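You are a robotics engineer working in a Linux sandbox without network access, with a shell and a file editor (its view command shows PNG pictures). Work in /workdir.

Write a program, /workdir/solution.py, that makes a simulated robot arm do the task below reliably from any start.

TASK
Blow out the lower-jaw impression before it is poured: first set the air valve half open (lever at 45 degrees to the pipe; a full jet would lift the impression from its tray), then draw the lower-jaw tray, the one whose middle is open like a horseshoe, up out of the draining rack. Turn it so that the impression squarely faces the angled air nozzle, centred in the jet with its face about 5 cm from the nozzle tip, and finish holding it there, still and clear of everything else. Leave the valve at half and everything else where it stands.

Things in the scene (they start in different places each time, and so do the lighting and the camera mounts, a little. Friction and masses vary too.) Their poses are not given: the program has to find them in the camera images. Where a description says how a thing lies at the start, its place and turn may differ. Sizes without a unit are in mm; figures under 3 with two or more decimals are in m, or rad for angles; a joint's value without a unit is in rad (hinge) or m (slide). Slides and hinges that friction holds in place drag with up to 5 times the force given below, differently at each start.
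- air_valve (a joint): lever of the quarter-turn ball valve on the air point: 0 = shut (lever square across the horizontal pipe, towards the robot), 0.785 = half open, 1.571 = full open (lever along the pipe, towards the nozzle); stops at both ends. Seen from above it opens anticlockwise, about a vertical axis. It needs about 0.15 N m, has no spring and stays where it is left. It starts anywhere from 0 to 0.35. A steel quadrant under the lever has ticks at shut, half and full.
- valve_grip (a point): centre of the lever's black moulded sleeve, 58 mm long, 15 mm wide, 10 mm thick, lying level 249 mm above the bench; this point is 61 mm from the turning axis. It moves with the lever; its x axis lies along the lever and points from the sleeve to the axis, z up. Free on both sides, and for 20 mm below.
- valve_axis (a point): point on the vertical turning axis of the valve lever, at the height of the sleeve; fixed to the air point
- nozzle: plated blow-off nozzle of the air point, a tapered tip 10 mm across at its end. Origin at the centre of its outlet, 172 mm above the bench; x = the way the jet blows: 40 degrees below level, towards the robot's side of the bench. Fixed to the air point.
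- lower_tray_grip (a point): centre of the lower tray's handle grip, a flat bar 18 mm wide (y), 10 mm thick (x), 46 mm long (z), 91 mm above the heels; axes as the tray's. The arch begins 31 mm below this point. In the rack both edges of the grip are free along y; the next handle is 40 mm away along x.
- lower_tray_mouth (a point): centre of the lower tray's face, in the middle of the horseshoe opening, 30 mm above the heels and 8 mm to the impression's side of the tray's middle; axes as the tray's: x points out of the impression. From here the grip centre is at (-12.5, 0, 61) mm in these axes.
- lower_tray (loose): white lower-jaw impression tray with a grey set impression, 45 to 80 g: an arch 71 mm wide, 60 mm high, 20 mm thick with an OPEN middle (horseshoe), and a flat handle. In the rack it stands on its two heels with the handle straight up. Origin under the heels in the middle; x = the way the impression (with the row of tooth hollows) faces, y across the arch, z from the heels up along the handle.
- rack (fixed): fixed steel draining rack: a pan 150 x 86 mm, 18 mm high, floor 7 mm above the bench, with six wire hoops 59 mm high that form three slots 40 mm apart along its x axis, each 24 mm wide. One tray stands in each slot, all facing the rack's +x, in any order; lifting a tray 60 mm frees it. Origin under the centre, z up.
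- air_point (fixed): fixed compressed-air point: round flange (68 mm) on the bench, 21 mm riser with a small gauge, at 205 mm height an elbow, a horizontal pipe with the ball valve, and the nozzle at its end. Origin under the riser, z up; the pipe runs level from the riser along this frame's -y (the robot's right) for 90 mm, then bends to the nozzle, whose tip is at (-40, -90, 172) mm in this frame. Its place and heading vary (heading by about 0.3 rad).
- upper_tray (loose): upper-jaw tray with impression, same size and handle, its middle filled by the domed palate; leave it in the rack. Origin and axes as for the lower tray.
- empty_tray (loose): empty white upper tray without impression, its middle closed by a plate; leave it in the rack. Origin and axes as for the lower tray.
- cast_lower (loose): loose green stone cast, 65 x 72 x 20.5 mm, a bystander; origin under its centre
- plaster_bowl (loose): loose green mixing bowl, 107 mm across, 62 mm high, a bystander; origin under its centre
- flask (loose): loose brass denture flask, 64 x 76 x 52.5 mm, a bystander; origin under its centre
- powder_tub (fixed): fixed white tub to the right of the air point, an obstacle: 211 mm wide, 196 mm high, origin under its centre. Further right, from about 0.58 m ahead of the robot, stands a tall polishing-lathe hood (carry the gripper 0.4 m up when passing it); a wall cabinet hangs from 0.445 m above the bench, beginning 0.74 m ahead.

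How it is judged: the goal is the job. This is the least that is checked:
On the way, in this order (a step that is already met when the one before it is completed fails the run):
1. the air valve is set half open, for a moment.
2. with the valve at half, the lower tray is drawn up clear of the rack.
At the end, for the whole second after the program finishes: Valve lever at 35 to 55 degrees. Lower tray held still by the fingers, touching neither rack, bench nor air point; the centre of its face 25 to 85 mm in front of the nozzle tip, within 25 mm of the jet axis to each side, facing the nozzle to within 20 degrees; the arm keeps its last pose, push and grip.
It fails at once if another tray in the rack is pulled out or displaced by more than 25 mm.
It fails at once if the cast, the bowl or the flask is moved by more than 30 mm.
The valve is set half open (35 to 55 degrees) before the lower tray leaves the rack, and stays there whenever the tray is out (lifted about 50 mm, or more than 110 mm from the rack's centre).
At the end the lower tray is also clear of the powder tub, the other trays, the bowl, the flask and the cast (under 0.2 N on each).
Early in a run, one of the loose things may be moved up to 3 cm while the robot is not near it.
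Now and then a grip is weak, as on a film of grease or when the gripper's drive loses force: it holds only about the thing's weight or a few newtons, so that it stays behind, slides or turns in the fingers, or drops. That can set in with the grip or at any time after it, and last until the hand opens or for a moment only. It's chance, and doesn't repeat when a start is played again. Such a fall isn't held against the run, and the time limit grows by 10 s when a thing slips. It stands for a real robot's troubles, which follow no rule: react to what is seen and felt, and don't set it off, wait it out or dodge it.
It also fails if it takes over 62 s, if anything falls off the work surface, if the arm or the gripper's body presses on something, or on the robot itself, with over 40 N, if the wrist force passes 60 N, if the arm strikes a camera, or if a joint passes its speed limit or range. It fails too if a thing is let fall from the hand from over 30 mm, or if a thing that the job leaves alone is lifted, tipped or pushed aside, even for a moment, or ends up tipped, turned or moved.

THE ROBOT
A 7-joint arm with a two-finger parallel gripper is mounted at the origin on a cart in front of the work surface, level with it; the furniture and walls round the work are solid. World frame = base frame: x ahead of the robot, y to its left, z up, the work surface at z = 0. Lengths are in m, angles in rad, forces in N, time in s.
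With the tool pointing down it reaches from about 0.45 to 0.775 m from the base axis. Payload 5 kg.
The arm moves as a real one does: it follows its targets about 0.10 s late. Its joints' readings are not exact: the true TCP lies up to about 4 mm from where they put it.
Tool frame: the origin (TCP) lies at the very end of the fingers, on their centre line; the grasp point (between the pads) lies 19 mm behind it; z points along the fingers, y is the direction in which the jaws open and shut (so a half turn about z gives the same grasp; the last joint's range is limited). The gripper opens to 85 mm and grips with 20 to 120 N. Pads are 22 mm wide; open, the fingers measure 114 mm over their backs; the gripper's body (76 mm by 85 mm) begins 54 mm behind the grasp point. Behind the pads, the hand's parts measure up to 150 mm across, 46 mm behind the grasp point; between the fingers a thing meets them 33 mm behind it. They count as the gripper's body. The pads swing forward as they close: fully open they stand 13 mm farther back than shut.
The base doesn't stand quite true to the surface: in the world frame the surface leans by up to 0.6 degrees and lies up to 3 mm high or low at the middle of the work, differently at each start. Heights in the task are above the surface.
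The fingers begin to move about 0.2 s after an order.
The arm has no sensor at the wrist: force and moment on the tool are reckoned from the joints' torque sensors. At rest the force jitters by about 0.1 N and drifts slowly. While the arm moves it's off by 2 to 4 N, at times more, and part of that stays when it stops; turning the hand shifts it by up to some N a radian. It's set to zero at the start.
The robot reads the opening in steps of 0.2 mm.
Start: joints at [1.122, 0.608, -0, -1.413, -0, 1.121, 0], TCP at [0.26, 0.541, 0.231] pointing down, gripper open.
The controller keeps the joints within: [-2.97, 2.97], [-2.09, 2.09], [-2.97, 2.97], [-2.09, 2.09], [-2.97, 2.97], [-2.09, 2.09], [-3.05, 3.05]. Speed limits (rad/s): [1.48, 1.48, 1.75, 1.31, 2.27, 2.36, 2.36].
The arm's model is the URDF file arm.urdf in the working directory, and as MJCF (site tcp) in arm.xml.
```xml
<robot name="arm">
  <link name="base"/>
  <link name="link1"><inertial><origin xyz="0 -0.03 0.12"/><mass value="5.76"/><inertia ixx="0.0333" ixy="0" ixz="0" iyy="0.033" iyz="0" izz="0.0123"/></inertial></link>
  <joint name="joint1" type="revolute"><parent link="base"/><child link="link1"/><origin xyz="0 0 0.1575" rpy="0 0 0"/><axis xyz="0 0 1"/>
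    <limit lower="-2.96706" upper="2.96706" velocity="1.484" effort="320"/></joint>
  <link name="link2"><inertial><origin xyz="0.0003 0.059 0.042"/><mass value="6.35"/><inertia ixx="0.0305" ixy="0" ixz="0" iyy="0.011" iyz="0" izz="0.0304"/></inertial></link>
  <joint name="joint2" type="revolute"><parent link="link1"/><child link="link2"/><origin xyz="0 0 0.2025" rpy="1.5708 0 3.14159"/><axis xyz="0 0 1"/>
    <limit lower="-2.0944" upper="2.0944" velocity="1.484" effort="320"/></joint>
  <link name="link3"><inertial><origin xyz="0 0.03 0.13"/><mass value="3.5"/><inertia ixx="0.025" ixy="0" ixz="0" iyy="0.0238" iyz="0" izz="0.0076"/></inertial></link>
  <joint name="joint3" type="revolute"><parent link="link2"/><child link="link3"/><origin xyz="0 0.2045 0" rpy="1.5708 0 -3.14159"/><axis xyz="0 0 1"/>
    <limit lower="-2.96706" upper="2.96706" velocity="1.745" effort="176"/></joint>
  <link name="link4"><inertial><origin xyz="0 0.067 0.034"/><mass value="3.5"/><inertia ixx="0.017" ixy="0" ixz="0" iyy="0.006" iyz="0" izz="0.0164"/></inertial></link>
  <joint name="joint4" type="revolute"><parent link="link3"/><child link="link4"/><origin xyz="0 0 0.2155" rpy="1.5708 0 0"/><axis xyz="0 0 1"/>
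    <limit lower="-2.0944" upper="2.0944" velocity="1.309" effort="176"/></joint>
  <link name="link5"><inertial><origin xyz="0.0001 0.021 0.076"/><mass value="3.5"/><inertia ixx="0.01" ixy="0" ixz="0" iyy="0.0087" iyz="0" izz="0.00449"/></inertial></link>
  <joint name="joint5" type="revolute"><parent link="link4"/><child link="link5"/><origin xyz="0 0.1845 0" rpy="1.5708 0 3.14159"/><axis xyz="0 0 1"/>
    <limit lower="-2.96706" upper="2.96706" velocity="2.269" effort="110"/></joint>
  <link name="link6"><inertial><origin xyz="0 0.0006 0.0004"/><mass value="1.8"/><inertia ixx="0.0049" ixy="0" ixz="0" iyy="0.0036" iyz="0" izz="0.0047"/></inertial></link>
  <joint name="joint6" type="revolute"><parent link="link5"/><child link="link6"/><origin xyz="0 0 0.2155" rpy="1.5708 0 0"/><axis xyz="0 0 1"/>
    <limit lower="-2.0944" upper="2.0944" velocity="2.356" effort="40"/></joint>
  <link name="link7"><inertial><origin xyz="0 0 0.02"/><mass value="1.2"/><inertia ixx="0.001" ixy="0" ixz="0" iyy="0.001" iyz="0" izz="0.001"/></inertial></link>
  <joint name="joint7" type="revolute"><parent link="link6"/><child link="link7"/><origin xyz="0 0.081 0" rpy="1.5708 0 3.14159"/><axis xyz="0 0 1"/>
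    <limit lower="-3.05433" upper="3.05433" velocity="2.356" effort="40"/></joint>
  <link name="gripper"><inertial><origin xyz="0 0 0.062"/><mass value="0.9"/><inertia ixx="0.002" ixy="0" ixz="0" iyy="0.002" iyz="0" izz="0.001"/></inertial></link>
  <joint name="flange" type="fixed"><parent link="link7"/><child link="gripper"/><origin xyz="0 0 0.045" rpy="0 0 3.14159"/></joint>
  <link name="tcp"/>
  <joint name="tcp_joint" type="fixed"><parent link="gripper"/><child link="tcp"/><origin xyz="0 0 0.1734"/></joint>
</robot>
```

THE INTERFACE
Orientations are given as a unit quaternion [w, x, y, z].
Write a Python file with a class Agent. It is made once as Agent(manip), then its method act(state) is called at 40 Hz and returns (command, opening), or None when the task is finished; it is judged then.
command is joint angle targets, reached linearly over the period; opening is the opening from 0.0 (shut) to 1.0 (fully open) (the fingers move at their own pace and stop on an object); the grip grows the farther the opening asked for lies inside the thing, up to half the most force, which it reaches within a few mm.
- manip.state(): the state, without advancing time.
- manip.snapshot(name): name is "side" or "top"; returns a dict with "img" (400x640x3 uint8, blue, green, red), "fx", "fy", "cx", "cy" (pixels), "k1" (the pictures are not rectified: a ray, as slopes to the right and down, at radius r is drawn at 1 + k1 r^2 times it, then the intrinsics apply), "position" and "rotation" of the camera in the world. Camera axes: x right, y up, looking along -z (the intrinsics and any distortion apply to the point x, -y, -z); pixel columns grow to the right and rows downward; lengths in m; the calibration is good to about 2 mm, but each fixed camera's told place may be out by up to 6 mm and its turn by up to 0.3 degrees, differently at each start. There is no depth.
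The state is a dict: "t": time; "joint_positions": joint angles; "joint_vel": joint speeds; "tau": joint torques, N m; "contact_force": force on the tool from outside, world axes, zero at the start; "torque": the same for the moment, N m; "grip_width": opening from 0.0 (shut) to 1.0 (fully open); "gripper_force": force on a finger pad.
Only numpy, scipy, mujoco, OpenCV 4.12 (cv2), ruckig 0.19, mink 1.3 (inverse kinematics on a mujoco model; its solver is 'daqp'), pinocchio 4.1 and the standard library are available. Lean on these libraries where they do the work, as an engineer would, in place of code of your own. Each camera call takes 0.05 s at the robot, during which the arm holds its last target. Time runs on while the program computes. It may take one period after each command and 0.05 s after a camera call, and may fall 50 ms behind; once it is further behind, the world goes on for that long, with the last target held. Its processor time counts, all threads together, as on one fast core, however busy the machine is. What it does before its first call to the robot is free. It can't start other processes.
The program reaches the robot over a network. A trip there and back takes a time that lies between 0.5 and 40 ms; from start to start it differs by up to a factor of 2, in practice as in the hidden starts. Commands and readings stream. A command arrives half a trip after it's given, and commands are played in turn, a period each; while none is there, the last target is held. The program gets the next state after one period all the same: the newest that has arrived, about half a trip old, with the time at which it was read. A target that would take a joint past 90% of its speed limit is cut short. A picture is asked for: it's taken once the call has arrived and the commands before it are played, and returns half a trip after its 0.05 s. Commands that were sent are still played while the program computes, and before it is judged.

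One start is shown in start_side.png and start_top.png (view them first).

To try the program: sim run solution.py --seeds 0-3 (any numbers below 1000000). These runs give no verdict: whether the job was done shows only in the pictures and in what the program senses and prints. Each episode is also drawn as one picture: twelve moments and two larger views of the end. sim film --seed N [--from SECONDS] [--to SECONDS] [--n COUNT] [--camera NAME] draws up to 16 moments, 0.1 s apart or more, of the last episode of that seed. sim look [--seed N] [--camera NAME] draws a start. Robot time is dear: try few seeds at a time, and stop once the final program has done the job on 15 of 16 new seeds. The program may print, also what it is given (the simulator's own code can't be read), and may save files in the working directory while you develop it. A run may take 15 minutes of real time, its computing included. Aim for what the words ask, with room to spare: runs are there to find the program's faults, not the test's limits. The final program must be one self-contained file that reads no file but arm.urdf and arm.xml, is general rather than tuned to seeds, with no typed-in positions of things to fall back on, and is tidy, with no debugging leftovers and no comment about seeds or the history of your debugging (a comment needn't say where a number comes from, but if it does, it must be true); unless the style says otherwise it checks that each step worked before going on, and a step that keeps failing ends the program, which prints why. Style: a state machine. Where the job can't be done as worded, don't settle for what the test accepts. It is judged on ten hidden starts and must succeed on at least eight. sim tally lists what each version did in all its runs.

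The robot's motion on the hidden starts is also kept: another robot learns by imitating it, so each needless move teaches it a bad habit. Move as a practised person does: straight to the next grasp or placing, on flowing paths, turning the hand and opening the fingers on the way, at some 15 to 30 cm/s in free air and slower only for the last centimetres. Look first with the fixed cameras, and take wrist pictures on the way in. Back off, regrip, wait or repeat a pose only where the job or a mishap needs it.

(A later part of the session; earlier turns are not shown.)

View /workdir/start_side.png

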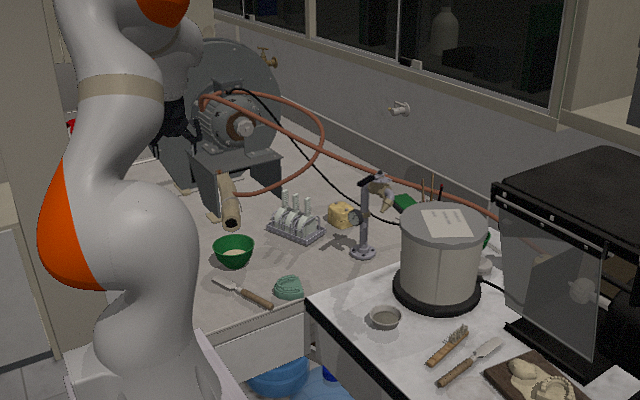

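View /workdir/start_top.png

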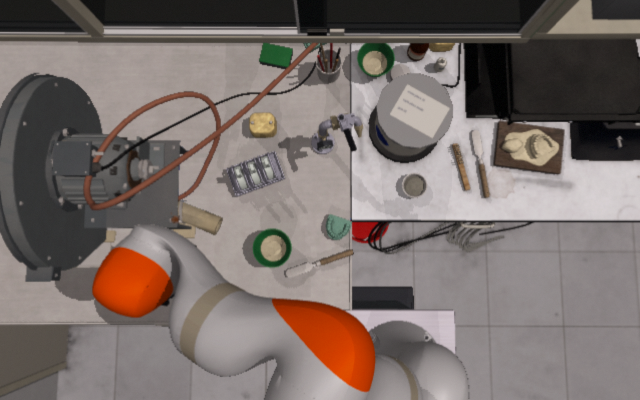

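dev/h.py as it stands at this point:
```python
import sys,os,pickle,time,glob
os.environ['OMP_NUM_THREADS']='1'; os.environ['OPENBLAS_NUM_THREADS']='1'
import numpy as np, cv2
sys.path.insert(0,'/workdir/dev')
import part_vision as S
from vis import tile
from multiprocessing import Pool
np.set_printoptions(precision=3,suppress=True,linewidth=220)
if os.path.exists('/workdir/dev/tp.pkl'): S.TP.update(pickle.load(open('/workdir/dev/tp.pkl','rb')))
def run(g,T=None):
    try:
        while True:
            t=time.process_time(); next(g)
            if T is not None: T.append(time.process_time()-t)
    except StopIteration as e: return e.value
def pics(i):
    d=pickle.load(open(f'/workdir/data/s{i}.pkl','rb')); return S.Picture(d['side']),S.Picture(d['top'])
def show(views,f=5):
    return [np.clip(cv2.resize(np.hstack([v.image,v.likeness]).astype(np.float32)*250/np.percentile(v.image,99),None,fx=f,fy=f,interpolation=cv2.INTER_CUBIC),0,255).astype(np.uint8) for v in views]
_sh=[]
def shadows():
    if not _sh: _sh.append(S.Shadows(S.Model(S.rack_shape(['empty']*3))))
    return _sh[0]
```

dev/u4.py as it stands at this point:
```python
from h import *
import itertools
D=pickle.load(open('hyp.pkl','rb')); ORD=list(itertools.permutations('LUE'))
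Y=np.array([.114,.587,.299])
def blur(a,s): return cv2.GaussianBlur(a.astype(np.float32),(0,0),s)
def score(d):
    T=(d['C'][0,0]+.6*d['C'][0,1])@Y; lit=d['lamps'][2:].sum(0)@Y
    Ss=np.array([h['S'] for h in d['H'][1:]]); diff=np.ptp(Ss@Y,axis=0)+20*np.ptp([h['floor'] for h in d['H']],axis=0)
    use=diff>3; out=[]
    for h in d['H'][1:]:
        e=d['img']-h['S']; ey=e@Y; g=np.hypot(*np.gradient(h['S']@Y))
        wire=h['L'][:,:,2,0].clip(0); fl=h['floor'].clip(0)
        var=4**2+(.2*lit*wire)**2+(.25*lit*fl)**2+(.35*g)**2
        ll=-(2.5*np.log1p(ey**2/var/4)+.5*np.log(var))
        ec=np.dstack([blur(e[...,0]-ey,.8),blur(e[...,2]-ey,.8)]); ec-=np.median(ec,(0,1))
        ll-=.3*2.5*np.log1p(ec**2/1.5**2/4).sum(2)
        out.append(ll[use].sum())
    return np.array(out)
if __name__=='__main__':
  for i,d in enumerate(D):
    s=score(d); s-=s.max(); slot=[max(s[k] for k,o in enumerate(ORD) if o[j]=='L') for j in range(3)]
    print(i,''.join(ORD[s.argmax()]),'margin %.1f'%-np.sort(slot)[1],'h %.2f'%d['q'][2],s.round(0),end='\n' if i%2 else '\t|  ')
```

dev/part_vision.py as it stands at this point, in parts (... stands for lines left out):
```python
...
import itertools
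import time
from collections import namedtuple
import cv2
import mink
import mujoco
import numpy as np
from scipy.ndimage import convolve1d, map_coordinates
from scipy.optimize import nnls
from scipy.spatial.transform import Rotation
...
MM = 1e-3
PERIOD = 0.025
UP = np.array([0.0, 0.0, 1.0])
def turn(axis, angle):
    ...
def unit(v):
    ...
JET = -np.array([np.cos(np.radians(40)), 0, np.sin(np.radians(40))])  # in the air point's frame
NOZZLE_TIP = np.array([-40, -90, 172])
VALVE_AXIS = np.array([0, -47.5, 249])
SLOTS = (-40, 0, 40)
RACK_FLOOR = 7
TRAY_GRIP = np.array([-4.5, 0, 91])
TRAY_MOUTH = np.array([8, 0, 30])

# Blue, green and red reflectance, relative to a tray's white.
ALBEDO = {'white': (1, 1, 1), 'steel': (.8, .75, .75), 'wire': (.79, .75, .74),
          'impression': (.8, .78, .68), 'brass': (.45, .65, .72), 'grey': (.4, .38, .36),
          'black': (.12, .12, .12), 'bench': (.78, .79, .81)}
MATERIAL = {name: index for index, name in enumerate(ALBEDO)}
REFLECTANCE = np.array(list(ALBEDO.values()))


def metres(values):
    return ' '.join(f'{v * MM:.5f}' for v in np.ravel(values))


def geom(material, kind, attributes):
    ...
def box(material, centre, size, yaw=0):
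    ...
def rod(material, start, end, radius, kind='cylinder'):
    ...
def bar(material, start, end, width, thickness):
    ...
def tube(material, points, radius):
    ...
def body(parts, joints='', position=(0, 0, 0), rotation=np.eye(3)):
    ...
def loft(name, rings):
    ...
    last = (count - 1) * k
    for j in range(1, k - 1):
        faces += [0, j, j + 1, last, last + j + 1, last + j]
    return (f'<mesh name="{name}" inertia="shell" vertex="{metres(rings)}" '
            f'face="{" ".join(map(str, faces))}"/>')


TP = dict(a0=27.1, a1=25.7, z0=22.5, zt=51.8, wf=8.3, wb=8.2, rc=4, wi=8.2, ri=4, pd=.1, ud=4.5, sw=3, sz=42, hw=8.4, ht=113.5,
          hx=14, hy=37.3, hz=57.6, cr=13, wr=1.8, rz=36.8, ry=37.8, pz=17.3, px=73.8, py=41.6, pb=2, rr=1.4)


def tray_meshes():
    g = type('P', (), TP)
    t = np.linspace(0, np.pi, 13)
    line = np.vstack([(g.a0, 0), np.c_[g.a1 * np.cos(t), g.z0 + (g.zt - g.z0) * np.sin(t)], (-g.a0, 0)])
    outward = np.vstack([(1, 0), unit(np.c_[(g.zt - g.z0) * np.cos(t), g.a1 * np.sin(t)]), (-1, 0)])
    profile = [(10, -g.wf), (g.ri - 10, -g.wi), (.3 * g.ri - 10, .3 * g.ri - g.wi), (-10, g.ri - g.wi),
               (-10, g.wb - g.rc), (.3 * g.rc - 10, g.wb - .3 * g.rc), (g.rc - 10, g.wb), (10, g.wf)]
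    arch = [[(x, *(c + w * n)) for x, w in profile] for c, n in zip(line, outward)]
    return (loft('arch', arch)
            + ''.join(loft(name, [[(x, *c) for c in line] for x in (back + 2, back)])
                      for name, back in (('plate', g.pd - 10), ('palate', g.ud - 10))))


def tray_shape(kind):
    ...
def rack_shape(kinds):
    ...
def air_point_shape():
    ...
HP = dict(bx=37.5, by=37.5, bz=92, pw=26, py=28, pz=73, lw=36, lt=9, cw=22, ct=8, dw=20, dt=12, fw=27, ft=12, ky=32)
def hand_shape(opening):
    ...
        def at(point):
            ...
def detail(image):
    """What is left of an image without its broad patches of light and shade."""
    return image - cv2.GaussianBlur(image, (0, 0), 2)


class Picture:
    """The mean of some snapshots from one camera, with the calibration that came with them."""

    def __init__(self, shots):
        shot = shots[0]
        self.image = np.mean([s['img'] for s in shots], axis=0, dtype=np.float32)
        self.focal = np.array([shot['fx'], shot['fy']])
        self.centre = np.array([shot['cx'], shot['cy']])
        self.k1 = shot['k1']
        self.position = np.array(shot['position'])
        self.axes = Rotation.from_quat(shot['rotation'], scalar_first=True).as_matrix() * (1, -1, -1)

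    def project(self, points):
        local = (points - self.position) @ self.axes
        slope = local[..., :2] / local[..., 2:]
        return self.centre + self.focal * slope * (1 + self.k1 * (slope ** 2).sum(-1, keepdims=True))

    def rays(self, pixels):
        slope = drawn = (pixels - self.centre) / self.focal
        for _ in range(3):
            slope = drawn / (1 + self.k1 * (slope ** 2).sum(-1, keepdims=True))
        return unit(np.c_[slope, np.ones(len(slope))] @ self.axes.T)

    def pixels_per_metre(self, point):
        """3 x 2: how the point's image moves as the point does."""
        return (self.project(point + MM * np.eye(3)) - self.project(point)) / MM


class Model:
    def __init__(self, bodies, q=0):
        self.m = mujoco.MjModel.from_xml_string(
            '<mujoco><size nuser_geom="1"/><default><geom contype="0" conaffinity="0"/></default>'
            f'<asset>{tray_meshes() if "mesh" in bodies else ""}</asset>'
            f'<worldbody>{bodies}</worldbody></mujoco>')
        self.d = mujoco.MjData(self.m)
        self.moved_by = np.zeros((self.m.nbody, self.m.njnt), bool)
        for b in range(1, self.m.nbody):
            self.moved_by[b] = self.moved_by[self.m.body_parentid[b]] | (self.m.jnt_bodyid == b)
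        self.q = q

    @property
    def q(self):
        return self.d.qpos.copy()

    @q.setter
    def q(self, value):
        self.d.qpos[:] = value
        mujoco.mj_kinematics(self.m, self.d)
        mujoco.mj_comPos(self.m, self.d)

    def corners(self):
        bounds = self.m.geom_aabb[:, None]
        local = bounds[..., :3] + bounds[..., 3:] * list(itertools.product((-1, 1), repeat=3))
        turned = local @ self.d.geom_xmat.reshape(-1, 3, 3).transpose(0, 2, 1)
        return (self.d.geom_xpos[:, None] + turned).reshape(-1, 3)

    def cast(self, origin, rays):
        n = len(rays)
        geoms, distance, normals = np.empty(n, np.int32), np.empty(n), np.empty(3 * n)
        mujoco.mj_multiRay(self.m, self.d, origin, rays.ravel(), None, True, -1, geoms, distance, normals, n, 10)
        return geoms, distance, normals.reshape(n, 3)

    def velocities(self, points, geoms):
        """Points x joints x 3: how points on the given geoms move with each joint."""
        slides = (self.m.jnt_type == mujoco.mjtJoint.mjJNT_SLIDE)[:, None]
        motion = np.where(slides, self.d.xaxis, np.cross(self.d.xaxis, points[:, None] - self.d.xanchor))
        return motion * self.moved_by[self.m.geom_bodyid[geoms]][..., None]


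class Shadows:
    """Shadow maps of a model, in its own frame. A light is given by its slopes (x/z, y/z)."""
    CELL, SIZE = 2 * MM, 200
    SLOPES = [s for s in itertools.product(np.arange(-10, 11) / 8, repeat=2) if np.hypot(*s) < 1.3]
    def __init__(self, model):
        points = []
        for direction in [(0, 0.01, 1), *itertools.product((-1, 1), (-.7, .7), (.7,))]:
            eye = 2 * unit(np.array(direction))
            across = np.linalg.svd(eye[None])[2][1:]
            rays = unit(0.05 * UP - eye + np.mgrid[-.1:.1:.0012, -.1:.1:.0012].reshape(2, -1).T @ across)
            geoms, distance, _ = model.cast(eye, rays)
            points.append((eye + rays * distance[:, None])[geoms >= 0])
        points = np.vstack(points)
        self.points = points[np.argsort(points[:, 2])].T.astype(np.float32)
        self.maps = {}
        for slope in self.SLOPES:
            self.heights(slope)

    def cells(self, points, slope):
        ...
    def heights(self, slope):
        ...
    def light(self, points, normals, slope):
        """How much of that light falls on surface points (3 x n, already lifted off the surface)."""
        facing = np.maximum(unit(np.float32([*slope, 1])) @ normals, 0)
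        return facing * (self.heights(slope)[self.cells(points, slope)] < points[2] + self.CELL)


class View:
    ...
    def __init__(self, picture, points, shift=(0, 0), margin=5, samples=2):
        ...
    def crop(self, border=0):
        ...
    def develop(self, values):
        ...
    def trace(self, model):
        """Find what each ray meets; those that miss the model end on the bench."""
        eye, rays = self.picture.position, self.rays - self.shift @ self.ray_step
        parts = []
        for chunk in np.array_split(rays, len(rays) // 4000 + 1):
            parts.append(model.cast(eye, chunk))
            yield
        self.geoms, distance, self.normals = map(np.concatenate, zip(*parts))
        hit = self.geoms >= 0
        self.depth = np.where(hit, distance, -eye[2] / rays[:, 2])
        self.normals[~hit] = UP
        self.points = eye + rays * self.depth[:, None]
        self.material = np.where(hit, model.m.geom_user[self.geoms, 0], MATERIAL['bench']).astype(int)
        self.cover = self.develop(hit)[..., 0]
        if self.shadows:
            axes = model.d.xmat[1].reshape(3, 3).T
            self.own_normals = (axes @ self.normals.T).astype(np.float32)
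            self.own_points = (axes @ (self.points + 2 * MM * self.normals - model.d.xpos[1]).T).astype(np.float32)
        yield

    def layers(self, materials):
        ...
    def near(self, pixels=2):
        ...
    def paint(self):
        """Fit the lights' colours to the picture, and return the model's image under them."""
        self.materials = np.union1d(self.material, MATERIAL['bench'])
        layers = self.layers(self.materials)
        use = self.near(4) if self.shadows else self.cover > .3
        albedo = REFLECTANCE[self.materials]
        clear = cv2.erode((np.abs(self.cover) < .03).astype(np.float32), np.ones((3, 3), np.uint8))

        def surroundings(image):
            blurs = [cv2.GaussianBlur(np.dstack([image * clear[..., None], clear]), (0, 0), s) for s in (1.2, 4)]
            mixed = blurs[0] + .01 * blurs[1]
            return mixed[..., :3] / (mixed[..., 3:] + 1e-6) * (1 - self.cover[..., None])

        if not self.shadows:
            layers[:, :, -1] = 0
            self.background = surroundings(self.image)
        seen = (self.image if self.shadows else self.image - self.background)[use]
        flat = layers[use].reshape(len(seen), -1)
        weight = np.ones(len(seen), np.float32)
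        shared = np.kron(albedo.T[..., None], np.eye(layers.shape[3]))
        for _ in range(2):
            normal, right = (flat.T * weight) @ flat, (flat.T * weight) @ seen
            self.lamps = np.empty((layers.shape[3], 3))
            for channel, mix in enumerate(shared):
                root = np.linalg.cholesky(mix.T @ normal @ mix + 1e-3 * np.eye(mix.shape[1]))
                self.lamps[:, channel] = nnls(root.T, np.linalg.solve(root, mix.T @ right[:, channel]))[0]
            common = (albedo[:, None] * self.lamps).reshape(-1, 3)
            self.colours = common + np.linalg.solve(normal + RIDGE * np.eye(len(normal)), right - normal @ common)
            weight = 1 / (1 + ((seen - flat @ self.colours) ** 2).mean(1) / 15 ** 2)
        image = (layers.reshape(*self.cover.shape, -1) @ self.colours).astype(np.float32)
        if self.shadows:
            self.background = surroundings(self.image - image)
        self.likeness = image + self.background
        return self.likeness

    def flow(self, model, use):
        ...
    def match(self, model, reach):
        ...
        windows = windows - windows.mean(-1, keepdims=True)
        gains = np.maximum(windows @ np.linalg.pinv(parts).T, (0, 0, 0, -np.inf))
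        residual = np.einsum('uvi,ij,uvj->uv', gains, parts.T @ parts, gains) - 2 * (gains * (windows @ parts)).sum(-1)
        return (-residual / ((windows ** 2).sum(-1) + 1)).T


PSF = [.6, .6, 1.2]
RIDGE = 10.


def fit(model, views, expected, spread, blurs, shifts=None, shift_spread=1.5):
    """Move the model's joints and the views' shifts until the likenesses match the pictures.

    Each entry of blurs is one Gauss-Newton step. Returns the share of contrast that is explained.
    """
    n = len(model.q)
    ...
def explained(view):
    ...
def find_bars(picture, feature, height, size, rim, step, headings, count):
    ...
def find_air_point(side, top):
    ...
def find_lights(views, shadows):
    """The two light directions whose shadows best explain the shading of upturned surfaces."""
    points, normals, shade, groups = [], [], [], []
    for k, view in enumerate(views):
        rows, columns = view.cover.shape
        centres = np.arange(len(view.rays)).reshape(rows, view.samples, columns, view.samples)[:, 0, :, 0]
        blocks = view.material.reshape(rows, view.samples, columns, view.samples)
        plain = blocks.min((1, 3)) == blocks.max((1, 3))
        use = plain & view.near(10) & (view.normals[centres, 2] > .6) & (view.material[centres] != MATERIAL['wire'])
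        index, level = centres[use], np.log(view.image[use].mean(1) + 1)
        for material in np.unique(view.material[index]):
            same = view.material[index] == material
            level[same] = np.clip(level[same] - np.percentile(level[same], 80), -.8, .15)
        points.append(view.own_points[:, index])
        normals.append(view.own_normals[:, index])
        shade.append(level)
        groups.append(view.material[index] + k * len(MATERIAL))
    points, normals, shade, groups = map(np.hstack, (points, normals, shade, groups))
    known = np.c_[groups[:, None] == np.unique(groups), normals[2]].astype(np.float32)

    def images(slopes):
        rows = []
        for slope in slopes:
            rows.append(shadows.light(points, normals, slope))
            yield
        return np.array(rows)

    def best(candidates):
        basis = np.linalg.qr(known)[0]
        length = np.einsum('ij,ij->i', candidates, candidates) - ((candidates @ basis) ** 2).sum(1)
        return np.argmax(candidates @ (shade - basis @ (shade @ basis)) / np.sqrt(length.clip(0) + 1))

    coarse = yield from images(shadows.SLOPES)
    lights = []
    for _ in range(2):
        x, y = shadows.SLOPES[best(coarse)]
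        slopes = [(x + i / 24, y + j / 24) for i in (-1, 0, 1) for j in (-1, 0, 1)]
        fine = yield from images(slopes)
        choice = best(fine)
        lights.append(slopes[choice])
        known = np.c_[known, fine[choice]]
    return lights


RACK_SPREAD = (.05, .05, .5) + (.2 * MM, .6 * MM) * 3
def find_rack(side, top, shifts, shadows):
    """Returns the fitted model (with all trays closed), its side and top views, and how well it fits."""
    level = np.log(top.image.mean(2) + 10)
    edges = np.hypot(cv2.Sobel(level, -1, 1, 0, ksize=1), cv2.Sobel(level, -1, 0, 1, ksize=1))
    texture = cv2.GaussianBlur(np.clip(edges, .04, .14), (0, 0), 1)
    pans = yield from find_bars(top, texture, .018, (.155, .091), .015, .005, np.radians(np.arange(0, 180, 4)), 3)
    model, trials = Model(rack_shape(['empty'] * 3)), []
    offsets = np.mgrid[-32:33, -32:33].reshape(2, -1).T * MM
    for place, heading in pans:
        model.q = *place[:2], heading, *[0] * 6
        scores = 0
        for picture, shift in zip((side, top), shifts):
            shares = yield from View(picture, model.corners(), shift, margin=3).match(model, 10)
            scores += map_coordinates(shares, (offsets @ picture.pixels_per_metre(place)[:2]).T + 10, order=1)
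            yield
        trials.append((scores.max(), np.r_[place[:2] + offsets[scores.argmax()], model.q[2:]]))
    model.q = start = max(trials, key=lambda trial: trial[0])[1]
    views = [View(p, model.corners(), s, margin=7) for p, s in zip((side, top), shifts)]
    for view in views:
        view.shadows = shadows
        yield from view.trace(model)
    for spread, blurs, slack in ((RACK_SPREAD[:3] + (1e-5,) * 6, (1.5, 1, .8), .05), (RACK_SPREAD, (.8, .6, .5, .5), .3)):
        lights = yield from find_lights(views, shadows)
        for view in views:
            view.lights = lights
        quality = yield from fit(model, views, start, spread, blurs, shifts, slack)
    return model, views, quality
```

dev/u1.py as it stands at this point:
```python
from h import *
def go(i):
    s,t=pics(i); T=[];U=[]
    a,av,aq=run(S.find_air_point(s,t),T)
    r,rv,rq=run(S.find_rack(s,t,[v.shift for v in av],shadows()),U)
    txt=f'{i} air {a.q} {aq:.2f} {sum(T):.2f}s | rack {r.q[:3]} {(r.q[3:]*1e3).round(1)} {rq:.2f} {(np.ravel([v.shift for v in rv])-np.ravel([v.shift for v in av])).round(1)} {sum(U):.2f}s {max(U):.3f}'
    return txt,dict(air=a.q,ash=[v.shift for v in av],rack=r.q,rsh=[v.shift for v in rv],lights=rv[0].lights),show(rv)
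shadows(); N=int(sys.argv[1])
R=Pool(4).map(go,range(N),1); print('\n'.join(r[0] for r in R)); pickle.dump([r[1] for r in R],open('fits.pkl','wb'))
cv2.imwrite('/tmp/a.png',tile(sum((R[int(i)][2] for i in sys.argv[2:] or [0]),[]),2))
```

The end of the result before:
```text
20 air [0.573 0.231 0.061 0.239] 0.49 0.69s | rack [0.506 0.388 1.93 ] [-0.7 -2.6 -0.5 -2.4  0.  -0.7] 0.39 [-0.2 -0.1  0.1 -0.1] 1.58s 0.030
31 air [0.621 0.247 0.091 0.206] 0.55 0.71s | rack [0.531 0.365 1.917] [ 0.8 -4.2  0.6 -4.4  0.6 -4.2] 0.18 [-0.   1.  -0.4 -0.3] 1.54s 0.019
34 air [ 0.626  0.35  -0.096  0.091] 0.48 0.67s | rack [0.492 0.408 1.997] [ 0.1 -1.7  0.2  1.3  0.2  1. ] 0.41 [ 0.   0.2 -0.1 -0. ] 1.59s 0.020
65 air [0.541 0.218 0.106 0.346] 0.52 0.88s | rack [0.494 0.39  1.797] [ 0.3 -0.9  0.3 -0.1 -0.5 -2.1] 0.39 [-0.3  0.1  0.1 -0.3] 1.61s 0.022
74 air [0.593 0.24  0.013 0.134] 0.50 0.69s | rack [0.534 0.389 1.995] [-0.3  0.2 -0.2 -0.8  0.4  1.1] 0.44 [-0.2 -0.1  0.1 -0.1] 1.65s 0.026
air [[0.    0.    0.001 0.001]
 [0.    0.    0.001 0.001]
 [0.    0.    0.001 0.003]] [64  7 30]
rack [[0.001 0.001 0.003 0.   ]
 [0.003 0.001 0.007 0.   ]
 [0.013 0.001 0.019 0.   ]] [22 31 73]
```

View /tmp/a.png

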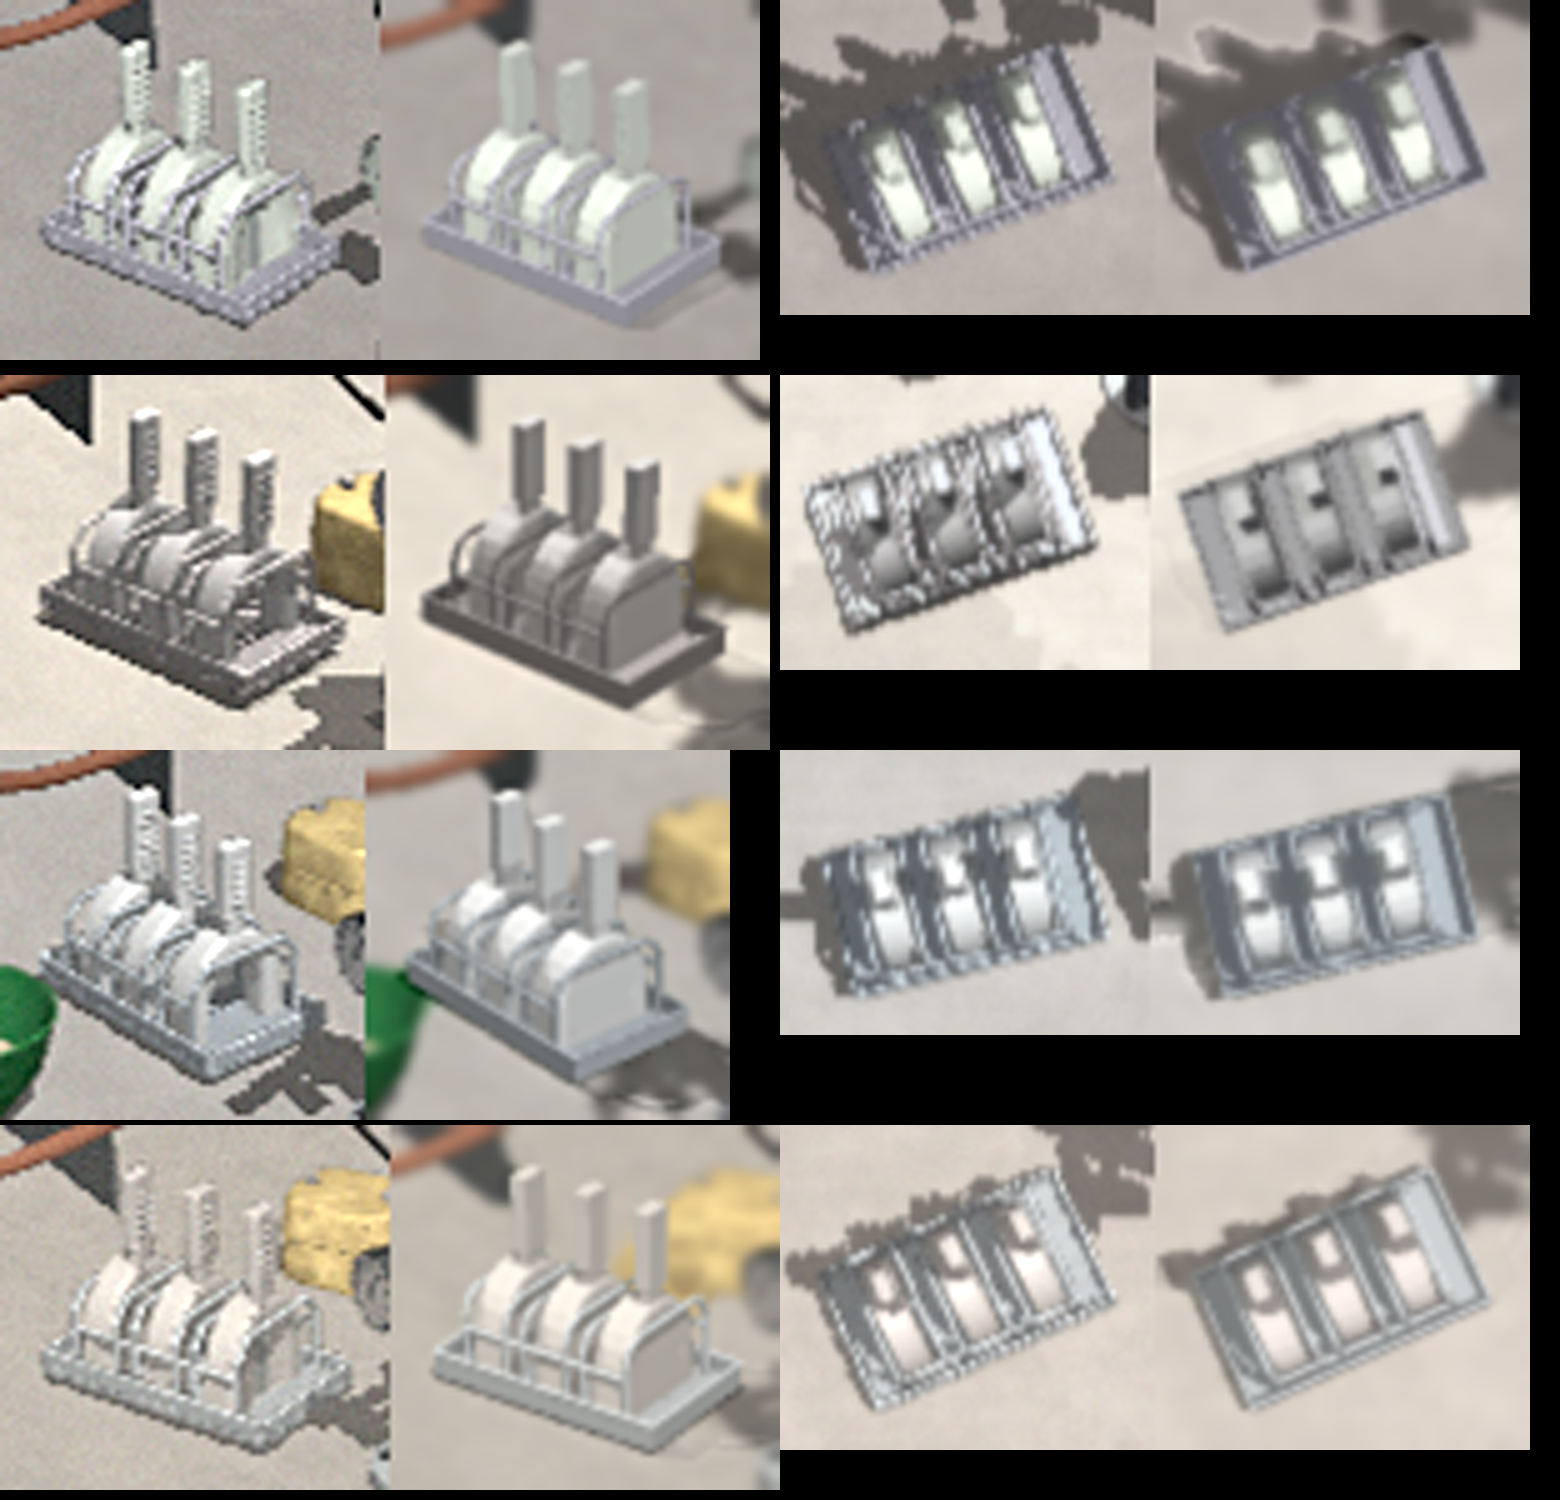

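```bash
cd /workdir/dev; python - <<'E'
s=open('part_vision.py').read()
s=s.replace("CELL, SIZE = 2 * MM, 200","CELL, SIZE = 1.5 * MM, 260").replace(":.0012,",":.0009,").replace(":.0012]",":.0009]")
s=s.replace("        points = np.vstack(points)\n","        points = np.vstack(points)\n        points = points[np.unique(np.round(points / MM), axis=0, return_index=True)[1]]\n")
s=s.replace("< points[2] + self.CELL)","< points[2] + BIAS[1] * MM)").replace("2 * MM * self.normals","BIAS[0] * MM * self.normals").replace("RIDGE = 10.","RIDGE = 10.\nBIAS = [1.5, 1.]\nNL = 3")
s=s.replace("    for _ in range(2):\n        x, y = shadows.SLOPES","    for _ in range(NL):\n        x, y = shadows.SLOPES")
open('part_vision.py','w').write(s)
E
cat > u7.py <<'E'
from h import *
import u4
F=pickle.load(open('fits.pkl','rb')); shadows(); K=dict(L='lower',U='upper',E='empty')
LAB={i:u4.ORD[u4.score(d).argmax()] for i,d in enumerate(u4.D)}
ids=[i for i in range(85) if i not in(27,48,74,73,31)]
def go(a):
    i,var=a; S.BIAS[:]=var[:2]; S.NL=var[2]; S.RIDGE=var[3]; S.PSF[:]=var[4:]
    f=F[i]; P=pics(i); m=S.Model(S.rack_shape([K[c] for c in LAB[i]]),f['rack']); V=[S.View(p,m.corners(),s,margin=7) for p,s in zip(P,f['rsh'])]
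    for v in V: v.shadows=shadows(); run(v.trace(m))
    V[0].lights=run(S.find_lights(V,shadows())); v=V[0]; e=(v.image-v.paint())[v.cover>.9]; return np.log1p((e**2).mean(1)/8**2).mean()
if __name__=='__main__':
  with Pool(4) as p:
    for var in [(2,2,2,10,.6,.6,1.2),(1.5,1,2,10,.6,.6,1.2),(1.5,1,3,10,.6,.6,1.2),(1,1,3,10,.6,.6,1.2),(1,0,3,10,.6,.6,1.2),(.6,1,3,10,.6,.6,1.2),(1.5,0,3,10,.6,.6,1.2),(1.5,1,3,10,.5,.6,1.2),(1.5,1,3,10,.4,.6,1.2),(1.5,1,3,10,.5,1,1.2),(1.5,1,3,10,.6,1.2,1.),(1.5,1,3,10,.5,.3,1.2)]:
        print(var,np.mean(p.map(go,[(i,var) for i in ids[::2]])).round(4),flush=True)
E
time python u7.py
```

```text
(2, 2, 2, 10, 0.6, 0.6, 1.2) 0.8785
(1.5, 1, 2, 10, 0.6, 0.6, 1.2) 0.8936
(1.5, 1, 3, 10, 0.6, 0.6, 1.2) 0.8817
(1, 1, 3, 10, 0.6, 0.6, 1.2) 0.9005
(1, 0, 3, 10, 0.6, 0.6, 1.2) 0.9509
(0.6, 1, 3, 10, 0.6, 0.6, 1.2) 0.9287
(1.5, 0, 3, 10, 0.6, 0.6, 1.2) 0.9153
(1.5, 1, 3, 10, 0.5, 0.6, 1.2) 0.9069
(1.5, 1, 3, 10, 0.4, 0.6, 1.2) 0.983
(1.5, 1, 3, 10, 0.5, 1, 1.2) 0.9528
(1.5, 1, 3, 10, 0.6, 1.2, 1.0) 0.8986
(1.5, 1, 3, 10, 0.5, 0.3, 1.2) 0.8919

real	0m45.835s
user	1m48.420s
sys	0m7.712s
```

```bash
cd /workdir/dev; sed -i 's/for var in \[.*\]:/for var in [(2,2,3,10,.6,.6,1.2),(2,1,3,10,.6,.6,1.2),(1.5,3,3,10,.6,.6,1.2),(2.5,2,3,10,.6,.6,1.2),(2,4,3,10,.6,.6,1.2),(2,2,3,10,.65,.9,1.0),(2,2,3,10,.6,.45,1.2),(2,2,3,10,.57,.4,1.6)]:/' u7.py; python u7.py
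sed -i 's/BIAS = \[1.5, 1.\]/BIAS = [2, 2]/' part_vision.py
cat > u8.py <<'E'
from u7 import *
keys='a0 a1 z0 zt wf wb rc wi ri pd ud sw sz hw ht hx hy hz cr wr rz ry pz px py pb rr'.split()
def go(a):
    i,TP,q,sh=a; S.TP.update(TP); P=pics(i); kinds=[K[c] for c in LAB[i]]; m=S.Model(S.rack_shape(kinds),q); V=[S.View(p,m.corners(),s,margin=7) for p,s in zip(P,sh)]
    for v in V: v.shadows=shadows(); run(v.trace(m))
    L=run(S.find_lights(V,shadows()))
    for v in V: v.lights=L
    run(S.fit(m,V,np.r_[q[:3],[0]*6],S.RACK_SPREAD,(.5,.5),sh,.5)); q=m.q
    v=S.View(P[0],m.corners(),V[0].shift,margin=4,samples=3); v.shadows=shadows(); v.lights=L; run(v.trace(m)); S0=v.paint(); use=v.near(1); mats=v.materials
    def R(m):
        run(v.trace(m)); return (v.layers(mats).reshape(*use.shape,-1)@v.colours)[use]
    base=R(m); fl=v.flow(m,use); r=(v.image-S0)[use]; J=[]
    for k in keys:
        e={'wr':.25,'rr':.25,'sz':3,'ud':1.5,'pd':.5}.get(k,.6); o=[]
        for sg in(1,-1): S.TP[k]=TP[k]+sg*e; o.append(R(S.Model(S.rack_shape(kinds),q)))
        S.TP[k]=TP[k]; J.append((o[0]-o[1])/2/e)
    J=np.stack(J,-1); gr=np.stack([cv2.Sobel(S0,-1,1-a,a,ksize=1,scale=.5)[use] for a in(0,1)],-1)
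    J=np.concatenate([J,-gr@(fl*np.r_[1e-3,1e-3,.02,[1e-3]*6][:,None]).transpose(0,2,1)],-1)
    w=1/(1+(r**2).mean(1)/12**2)/12**2/3; Jw=(J*w[:,None,None]).reshape(-1,J.shape[-1]); H=Jw.T@J.reshape(-1,J.shape[-1]); g=Jw.T@r.ravel(); n=len(keys)
    G=H[:n,n:]@np.linalg.inv(H[n:,n:]+np.diag([.1,.1,.1]+[5,1]*3))
    return H[:n,:n]-G@H[n:,:n],g[:n]-G@g[n:],q,[v.shift for v in V],np.log1p((r**2).mean(1)/64).mean()
use=[i for i in ids if i not in(20,65,34)][:56]; st={i:(F[i]['rack'],F[i]['rsh']) for i in use}; TP=dict(S.TP); T0=dict(TP)
with Pool(4) as p:
    for it in range(4):
        R=p.map(go,[(i,TP,*st[i]) for i in use],1); st={i:r[2:4] for i,r in zip(use,R)}
        W=np.diag([60. if k in 'a0 a1 z0 zt wf ht'.split() else 4. for k in keys]); dx=np.clip(1.6*np.linalg.solve(sum(r[0] for r in R)+W,sum(r[1] for r in R)+W@[T0[k]-TP[k] for k in keys]),-1.5,1.5)
        for k,e in zip(keys,dx): TP[k]=round(float(TP[k]+e),2)
        print(np.mean([r[4] for r in R]).round(4),TP,flush=True)
pickle.dump(TP,open('tp_new.pkl','wb'))
E
time python u8.py
```

```text
(2, 2, 3, 10, 0.6, 0.6, 1.2) 0.8661
(2, 1, 3, 10, 0.6, 0.6, 1.2) 0.876
(1.5, 3, 3, 10, 0.6, 0.6, 1.2) 0.8642
(2.5, 2, 3, 10, 0.6, 0.6, 1.2) 0.8663
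(2, 4, 3, 10, 0.6, 0.6, 1.2) 0.8678
(2, 2, 3, 10, 0.65, 0.9, 1.0) 0.8666
(2, 2, 3, 10, 0.6, 0.45, 1.2) 0.8668
(2, 2, 3, 10, 0.57, 0.4, 1.6) 0.8674
0.9039 {'a0': 26.74, 'a1': 25.77, 'z0': 22.37, 'zt': 52.43, 'wf': 7.97, 'wb': 8.33, 'rc': 3.61, 'wi': 8.12, 'ri': 4.4, 'pd': 1.08, 'ud': 4.98, 'sw': 3.51, 'sz': 42.1, 'hw': 7.94, 'ht': 113.63, 'hx': 14.12, 'hy': 37.24, 'hz': 58.01, 'cr': 12.99, 'wr': 1.85, 'rz': 37.15, 'ry': 37.23, 'pz': 17.88, 'px': 73.98, 'py': 41.55, 'pb': 2.12, 'rr': 1.49}
0.8742 {'a0': 26.65, 'a1': 25.71, 'z0': 22.33, 'zt': 52.78, 'wf': 7.87, 'wb': 8.41, 'rc': 3.38, 'wi': 8.0, 'ri': 4.43, 'pd': 1.3, 'ud': 5.14, 'sw': 3.82, 'sz': 42.4, 'hw': 7.73, 'ht': 113.86, 'hx': 14.18, 'hy': 37.16, 'hz': 58.33, 'cr': 12.9, 'wr': 1.88, 'rz': 37.4, 'ry': 37.13, 'pz': 18.25, 'px': 74.07, 'py': 41.54, 'pb': 2.35, 'rr': 1.51}
0.8653 {'a0': 26.64, 'a1': 25.54, 'z0': 22.48, 'zt': 52.94, 'wf': 7.91, 'wb': 8.57, 'rc': 3.3, 'wi': 7.99, 'ri': 4.6, 'pd': 1.4, 'ud': 5.27, 'sw': 4.05, 'sz': 42.53, 'hw': 7.61, 'ht': 114.09, 'hx': 14.2, 'hy': 37.1, 'hz': 58.62, 'cr': 12.91, 'wr': 1.89, 'rz': 37.66, 'ry': 37.08, 'pz': 18.55, 'px': 74.09, 'py': 41.53, 'pb': 2.55, 'rr': 1.5}
0.8609 {'a0': 26.62, 'a1': 25.43, 'z0': 22.61, 'zt': 53.11, 'wf': 7.93, 'wb': 8.68, 'rc': 3.29, 'wi': 8.06, 'ri': 4.75, 'pd': 1.51, 'ud': 5.34, 'sw': 4.26, 'sz': 42.62, 'hw': 7.53, 'ht': 114.28, 'hx': 14.2, 'hy': 37.08, 'hz': 58.86, 'cr': 12.93, 'wr': 1.89, 'rz': 37.87, 'ry': 37.03, 'pz': 18.8, 'px': 74.1, 'py': 41.5, 'pb': 2.77, 'rr': 1.48}

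real	7m57.141s
user	22m18.480s
sys	0m17.991s
```

```bash
cd /workdir/dev; python - <<'E'
s=open('part_vision.py').read()
a=s.index('TP = dict('); b=s.index('def tray_meshes')
s=s[:a]+'''TP = dict(a0=26.7,a1=25.5,z0=22,zt=52.2,wf=8,wb=8.6,rc=3.3,wi=8.1,ri=4.7,pd=1.5,ud=5.3,sw=4.2,sz=42,hw=7.7,ht=113.5,hx=14.2,hy=37.1,hz=58,cr=13,wr=1.9,rz=37,ry=37.1,pz=17.9,px=74.1,py=41.5,pb=2,rr=1.5)


'''+s[b:]
a=s.index("    for spread, blurs, slack in")
s=s[:a]+'''    for spread, blurs, slack in ((RACK_SPREAD[:3] + (1e-5,) * 6, (1.2, .8, .8), .05), (RACK_SPREAD, (.7, .6, .5, .5), .3)):
        lights = yield from find_lights(views, shadows)
        for view in views:
            view.lights = lights
        quality = yield from fit(model, views, start, spread, blurs, shifts, slack)
        scores = yield from weigh_orders(model.q, views[0])
        model = Model(rack_shape(ORDERS[scores.argmax()]), model.q)
    return model, views, quality, scores


ORDERS = list(itertools.permutations(('lower', 'upper', 'empty')))
NOISE = [4, .1, .2, .25, .35]
DUMP = []


def weigh_orders(q, whole):
    """Log likelihood of each order of the trays, from a side view in which the rack has been fitted.

    Only slivers of the two rear trays show. Where light may fall directly, shadows are uncertain,
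    and so are edges; such pixels count for less.
    """
    colours = REFLECTANCE[:, None] * whole.lamps
    colours[whole.materials] = whole.colours.reshape(len(whole.materials), -1, 3)
    axes = turn('z', q[2])
    middles = np.array(list(itertools.product((-.05, .03), (-.022, .022), (.007, .052)))) @ axes.T + (*q[:2], 0)
    view = View(whole.picture, middles, whole.shift, margin=3, samples=3)
    view.shadows, view.lights = whole.shadows, whole.lights
    directions = unit(np.array([(0, 0, 1)] + [(*slope, 1) for slope in view.lights])) @ axes.T
    likenesses, doubts = [], []
    for order in ORDERS:
        model = Model(rack_shape(order), q)
        yield from view.trace(model)
        likenesses.append(np.einsum('hwml,mlc->hwc', view.layers(range(len(colours))), colours))
        direct = np.maximum(view.normals @ directions.T + .1, 0) @ (whole.lamps[2:] @ LUMA)
        wire, steel = (view.material == MATERIAL[name] for name in ('wire', 'steel'))
        doubts.append(view.develop(direct[:, None] * np.c_[~(wire | steel), wire, steel]).clip(0))
        yield
    DUMP[:] = view.image, np.array(likenesses), np.array(doubts)
    telling = np.ptp(likenesses, axis=0).max(-1) > 3
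    scores = []
    for likeness, doubt in zip(likenesses, doubts):
        error = view.image - likeness
        bright = error @ LUMA
        edge = np.hypot(*np.gradient(likeness @ LUMA))
        variance = np.dstack([np.ones_like(edge), doubt, edge]) ** 2 @ np.square(NOISE)
        tint = cv2.GaussianBlur(error[..., ::2] - bright[..., None], (0, 0), .8)
        tint -= np.median(tint, axis=(0, 1))
        cost = 2.5 * np.log1p(bright ** 2 / variance / 4) + .5 * np.log(variance) + .75 * np.log1p(tint ** 2 / 9).sum(-1)
        scores.append(-cost[telling].sum())
    return np.array(scores)
'''
s=s.replace("REFLECTANCE = np","LUMA = np.array([.114, .587, .299])\nREFLECTANCE = np")
open('part_vision.py','w').write(s)
E
cat > u1.py <<'E'
from h import *
def go(i):
    s,t=pics(i); T=[];U=[]
    a,av,aq=run(S.find_air_point(s,t),T)
    r,rv,rq,sc=run(S.find_rack(s,t,[v.shift for v in av],shadows()),U)
    slot=np.array([max(sc[k] for k,o in enumerate(S.ORDERS) if o[j]=='lower') for j in range(3)]); o=''.join(k[0].upper() for k in S.ORDERS[sc.argmax()])
    txt=f'{i} air {a.q} {aq:.2f} {sum(T):.2f}s | rack {r.q[:3]} {(r.q[3:]*1e3).round(1)} Q{rq:.2f} {(np.ravel([v.shift for v in rv])-np.ravel([v.shift for v in av])).round(1)} {sum(U):.2f}s {max(U):.3f} {o} M{slot.max()-np.sort(slot)[1]:03.0f}'
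    return txt,dict(air=a.q,ash=[v.shift for v in av],rack=r.q,rsh=[v.shift for v in rv],lights=rv[0].lights,dump=list(S.DUMP),scores=sc),show(rv)
shadows(); N=int(sys.argv[1])
R=Pool(4).map(go,range(N),1); print('\n'.join(r[0] for r in R)); pickle.dump([r[1] for r in R],open('fits.pkl','wb'))
cv2.imwrite('/tmp/a.png',tile(sum((R[int(i)][2] for i in sys.argv[2:] or [0]),[]),2))
E
OMP_NUM_THREADS=1 python lookpose.py; ls ../data/s*.pkl | wc -l;  python u1.py 85 > /tmp/o.txt; grep -E 'Q0\.([0-3][0-9]|4[0-3])|M0[0-3]' /tmp/o.txt
cat > u9.py <<'E'
from h import *
from scipy.optimize import minimize
F=pickle.load(open('fits.pkl','rb')); X=[];e=[];C=[]
for f in F:
    img,Ls,Ds=f['dump']; k=f['scores'].argmax(); tell=np.ptp(Ls,axis=0).max(-1)>3; er=img-Ls[k]; b=er@S.LUMA; edge=np.hypot(*np.gradient(Ls[k]@S.LUMA))
    X.append(np.dstack([0*b+1,Ds[k],edge])[tell]); e.append(b[tell]); t=cv2.GaussianBlur(er[...,::2]-b[...,None],(0,0),.8); C.append((t-np.median(t,(0,1)))[tell])
X=np.vstack(X);e=np.hstack(e);C=np.vstack(C)
r=minimize(lambda p:(2.5*np.log1p(e**2/(X**2@p**2)/4)+.5*np.log(X**2@p**2)).mean(),S.NOISE); print(r.x,r.fun,len(e)/len(F),C.std(0),np.corrcoef(C.T)[0,1],np.median(abs(C),0))
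E
python u9.py
```

```text
check [-0.001   0.0036  0.0078] 0.11252602358081276
check [-0.0004  0.0097 -0.0059] 0.08598983824349204
check [-0.0063  0.0003 -0.0025] 0.08555697156284481
check [-0.0035 -0.0028  0.0005] 0.09063492881159618
158
19 air [ 0.643  0.258 -0.119  0.017] 0.41 0.80s | rack [0.511 0.409 1.726] [ 0.  -0.1 -0.3  0.3 -0.1  1.1] Q0.55 [-0.1  0.2 -0.  -0.2] 2.50s 0.035 ULE M032
20 air [0.573 0.231 0.061 0.239] 0.49 0.70s | rack [0.506 0.388 1.935] [-0.6 -2.8 -0.6 -2.9  0.  -1.3] Q0.43 [-0.2  0.   0.1 -0.2] 2.40s 0.021 UEL M075
30 air [ 0.648  0.264 -0.08   0.21 ] 0.46 0.69s | rack [0.501 0.385 1.967] [ 0.4 -1.1  0.4  0.9 -0.1 -0.7] Q0.54 [-0.1  0.3 -0.  -0.2] 2.53s 0.035 ELU M007
31 air [0.621 0.247 0.091 0.206] 0.55 0.71s | rack [0.531 0.366 1.914] [ 0.4 -3.9  0.3 -4.   0.6 -3.3] Q0.23 [ 0.1  1.  -0.5 -0.2] 2.47s 0.038 LEU M162
47 air [0.597 0.232 0.132 0.008] 0.51 0.70s | rack [0.528 0.4   1.742] [-0.5  1.6 -0.1 -0.3 -0.5 -0.9] Q0.60 [-0.1  0.1  0.  -0.2] 2.31s 0.023 ULE M019
48 air [ 0.629  0.287 -0.129  0.25 ] 0.59 0.69s | rack [0.511 0.395 2.009] [-0.3  0.   0.   1.7  0.3 -1.1] Q0.63 [-0.1  0.1  0.  -0.1] 2.47s 0.049 LEU M010
74 air [0.593 0.24  0.013 0.134] 0.50 0.71s | rack [0.534 0.389 1.997] [-0.2  0.4 -0.2 -1.   0.5  0.8] Q0.45 [-0.2  0.   0.1 -0.2] 2.33s 0.020 LUE M010
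76 air [0.664 0.214 0.262 0.126] 0.44 0.71s | rack [0.532 0.414 2.02 ] [-0.2 -1.3 -0.4 -1.6 -0.4 -0.8] Q0.61 [-0.2  0.2  0.  -0.2] 2.29s 0.025 ELU M036
79 air [0.645 0.247 0.192 0.002] 0.45 0.71s | rack [0.536 0.366 1.715] [-0.4 -2.1 -0.5 -1.8 -0.2  0.1] Q0.56 [-0.1  0.2 -0.  -0.1] 2.35s 0.022 ELU M033
[7.767 0.138 0.22  0.155 0.204] 3.0649889344778085 230.76470588235293 [1.015 0.746] -0.4326336310383797 [0.528 0.412]
```

```bash
cd /workdir/dev; sed -i 's/^NOISE = .*/NOISE = [6, .15, .22, .18, .22]/' part_vision.py; sleep 60; OMP_NUM_THREADS=1 python lookpose.py >/dev/null; N=$(ls ../data/s*.pkl | wc -l); echo $N; python u1.py $N > /tmp/o.txt; grep -E 'Q0\.([0-3][0-9]|4[0-2])|M0[01]| 0\.[0-3][0-9] [01]\.' /tmp/o.txt
cat > u10.py <<'E'
from h import *
F=pickle.load(open('fits.pkl','rb')); ORD=[''.join(k[0].upper() for k in o) for o in S.ORDERS]
def G(a,s): return cv2.GaussianBlur(a.astype(np.float32),(0,0),s)
def parts(f,N=(6,.15,.22,.18,.22),b0=.6,b1=1.1,cs=.7):
    img,Ls,Ds=f['dump']; tell=np.ptp(Ls,axis=0).max(-1)>3; out=[]; ch=lambda a:a[...,::2]-(a@S.LUMA)[...,None]
    for L,Dd in zip(Ls,Ds):
        b=(img-L)@S.LUMA; edge=np.hypot(*np.gradient(L@S.LUMA)); var=np.dstack([0*b+1,Dd,edge])**2@np.square(N)
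        t=G(ch(img),b0)-G(ch(L),b1)
        A=np.stack([0*b+1,G(b,b1)],-1).reshape(-1,2); t=t-(A@np.linalg.lstsq(A,t.reshape(-1,2))[0]).reshape(t.shape)
        out.append([-(2.5*np.log1p(b**2/var/4)+.5*np.log(var))[tell].sum(),-(3*np.log1p((t**2).sum(-1)/cs**2/4))[tell].sum()])
    return np.array(out)
def slots(s): return np.array([max(s[k] for k,o in enumerate(ORD) if o[j]=='L') for j in range(3)])
if __name__=='__main__':
    P=np.array([parts(f) for f in F]); a=np.array([slots(p[:,0]) for p in P]); b=np.array([slots(p[:,1]) for p in P])
    a-=a.max(1,keepdims=True); b-=b.max(1,keepdims=True)
    print('agree',(a.argmax(1)==b.argmax(1)).sum(),len(F),np.bincount(a.argmax(1)),np.bincount(b.argmax(1)))
    for i in range(len(F)):
        c=np.sort(a[i]+.5*b[i]); 
        if a[i].argmax()!=b[i].argmax() or c[2]-c[1]<22: print(i,a[i].round(),b[i].round(),ORD[(P[i]@[1,.5]).argmax()],round(c[2]-c[1]),'h %.2f'%F[i]['rack'][2])
E
python u10.py
```

```text
165
30 air [ 0.648  0.264 -0.08   0.21 ] 0.46 0.76s | rack [0.501 0.385 1.967] [ 0.4 -1.1  0.4  0.9 -0.1 -0.7] Q0.54 [-0.1  0.3 -0.  -0.2] 2.25s 0.052 ELU M009
31 air [0.621 0.247 0.091 0.206] 0.55 0.77s | rack [0.531 0.366 1.914] [ 0.4 -3.9  0.3 -4.   0.6 -3.3] Q0.23 [ 0.1  1.  -0.5 -0.2] 2.54s 0.048 LEU M149
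48 air [ 0.629  0.287 -0.129  0.25 ] 0.59 0.70s | rack [0.511 0.395 2.009] [-0.3  0.   0.   1.7  0.3 -1.1] Q0.63 [-0.1  0.1  0.  -0.1] 2.41s 0.038 ELU M005
74 air [0.593 0.24  0.013 0.134] 0.50 0.70s | rack [0.534 0.389 1.997] [-0.2  0.4 -0.2 -1.   0.5  0.8] Q0.45 [-0.2  0.   0.1 -0.2] 2.39s 0.046 EUL M017
87 air [ 0.585  0.207 -0.12   0.055] 0.55 0.69s | rack [0.52  0.404 1.916] [-0.7 -1.4 -0.2 -0.9  0.4 -0.2] Q0.56 [-0.1  0.2 -0.1 -0.2] 2.34s 0.033 EUL M006
90 air [ 0.555  0.226 -0.006  0.123] 0.48 0.69s | rack [0.511 0.397 1.853] [ 0.  -1.   1.1 -0.6 -0.7 -0.6] Q0.22 [-0.1  0.3 -0.1 -0.2] 2.44s 0.035 UEL M030
111 air [0.625 0.256 0.217 0.183] 0.31 0.86s | rack [0.499 0.372 1.994] [-0.6 -1.4  0.4 -1.9 -0.3 -1.6] Q0.65 [-0.1 -0.1  0.1 -0.1] 2.41s 0.036 LEU M221
132 air [0.671 0.271 0.124 0.079] 0.38 0.73s | rack [0.498 0.404 2.087] [-0.6 -0.7  0.  -1.  -0.2 -1. ] Q0.35 [-0.2  0.2  0.1 -0.3] 3.50s 0.048 UEL M025
151 air [ 0.656  0.282 -0.11   0.182] 0.31 1.16s | rack [0.499 0.398 1.974] [-0.4  0.8  0.5 -0.4 -0.5 -1. ] Q0.71 [-0.3  0.2  0.  -0.3] 2.53s 0.031 LEU M202
154 air [ 0.623  0.196 -0.07   0.328] 0.38 0.74s | rack [0.52  0.398 1.787] [ 0.1 -0.5  0.  -1.9  0.1 -1.2] Q0.63 [-0.1  0.2 -0.  -0.1] 2.37s 0.049 LUE M204
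agree 160 165 [67 50 48] [66 49 50]
30 [-336.    0.   -8.] [-77.   0.  -1.] ELU 8 h 1.97
48 [  0. -16. -59.] [-198.    0.  -76.] ELU 80 h 2.01
49 [-136.  -93.    0.] [-17.   0.  -5.] EUL 90 h 1.97
56 [-119.    0.  -32.] [-41. -25.   0.] ELU 20 h 2.03
87 [-144.    0.   -1.] [-75.   0. -26.] EUL 14 h 1.92
107 [-121.    0. -110.] [-127.   -6.    0.] ELU 107 h 2.03
142 [-61.   0. -83.] [-106.  -16.    0.] ELU 76 h 2.13
```

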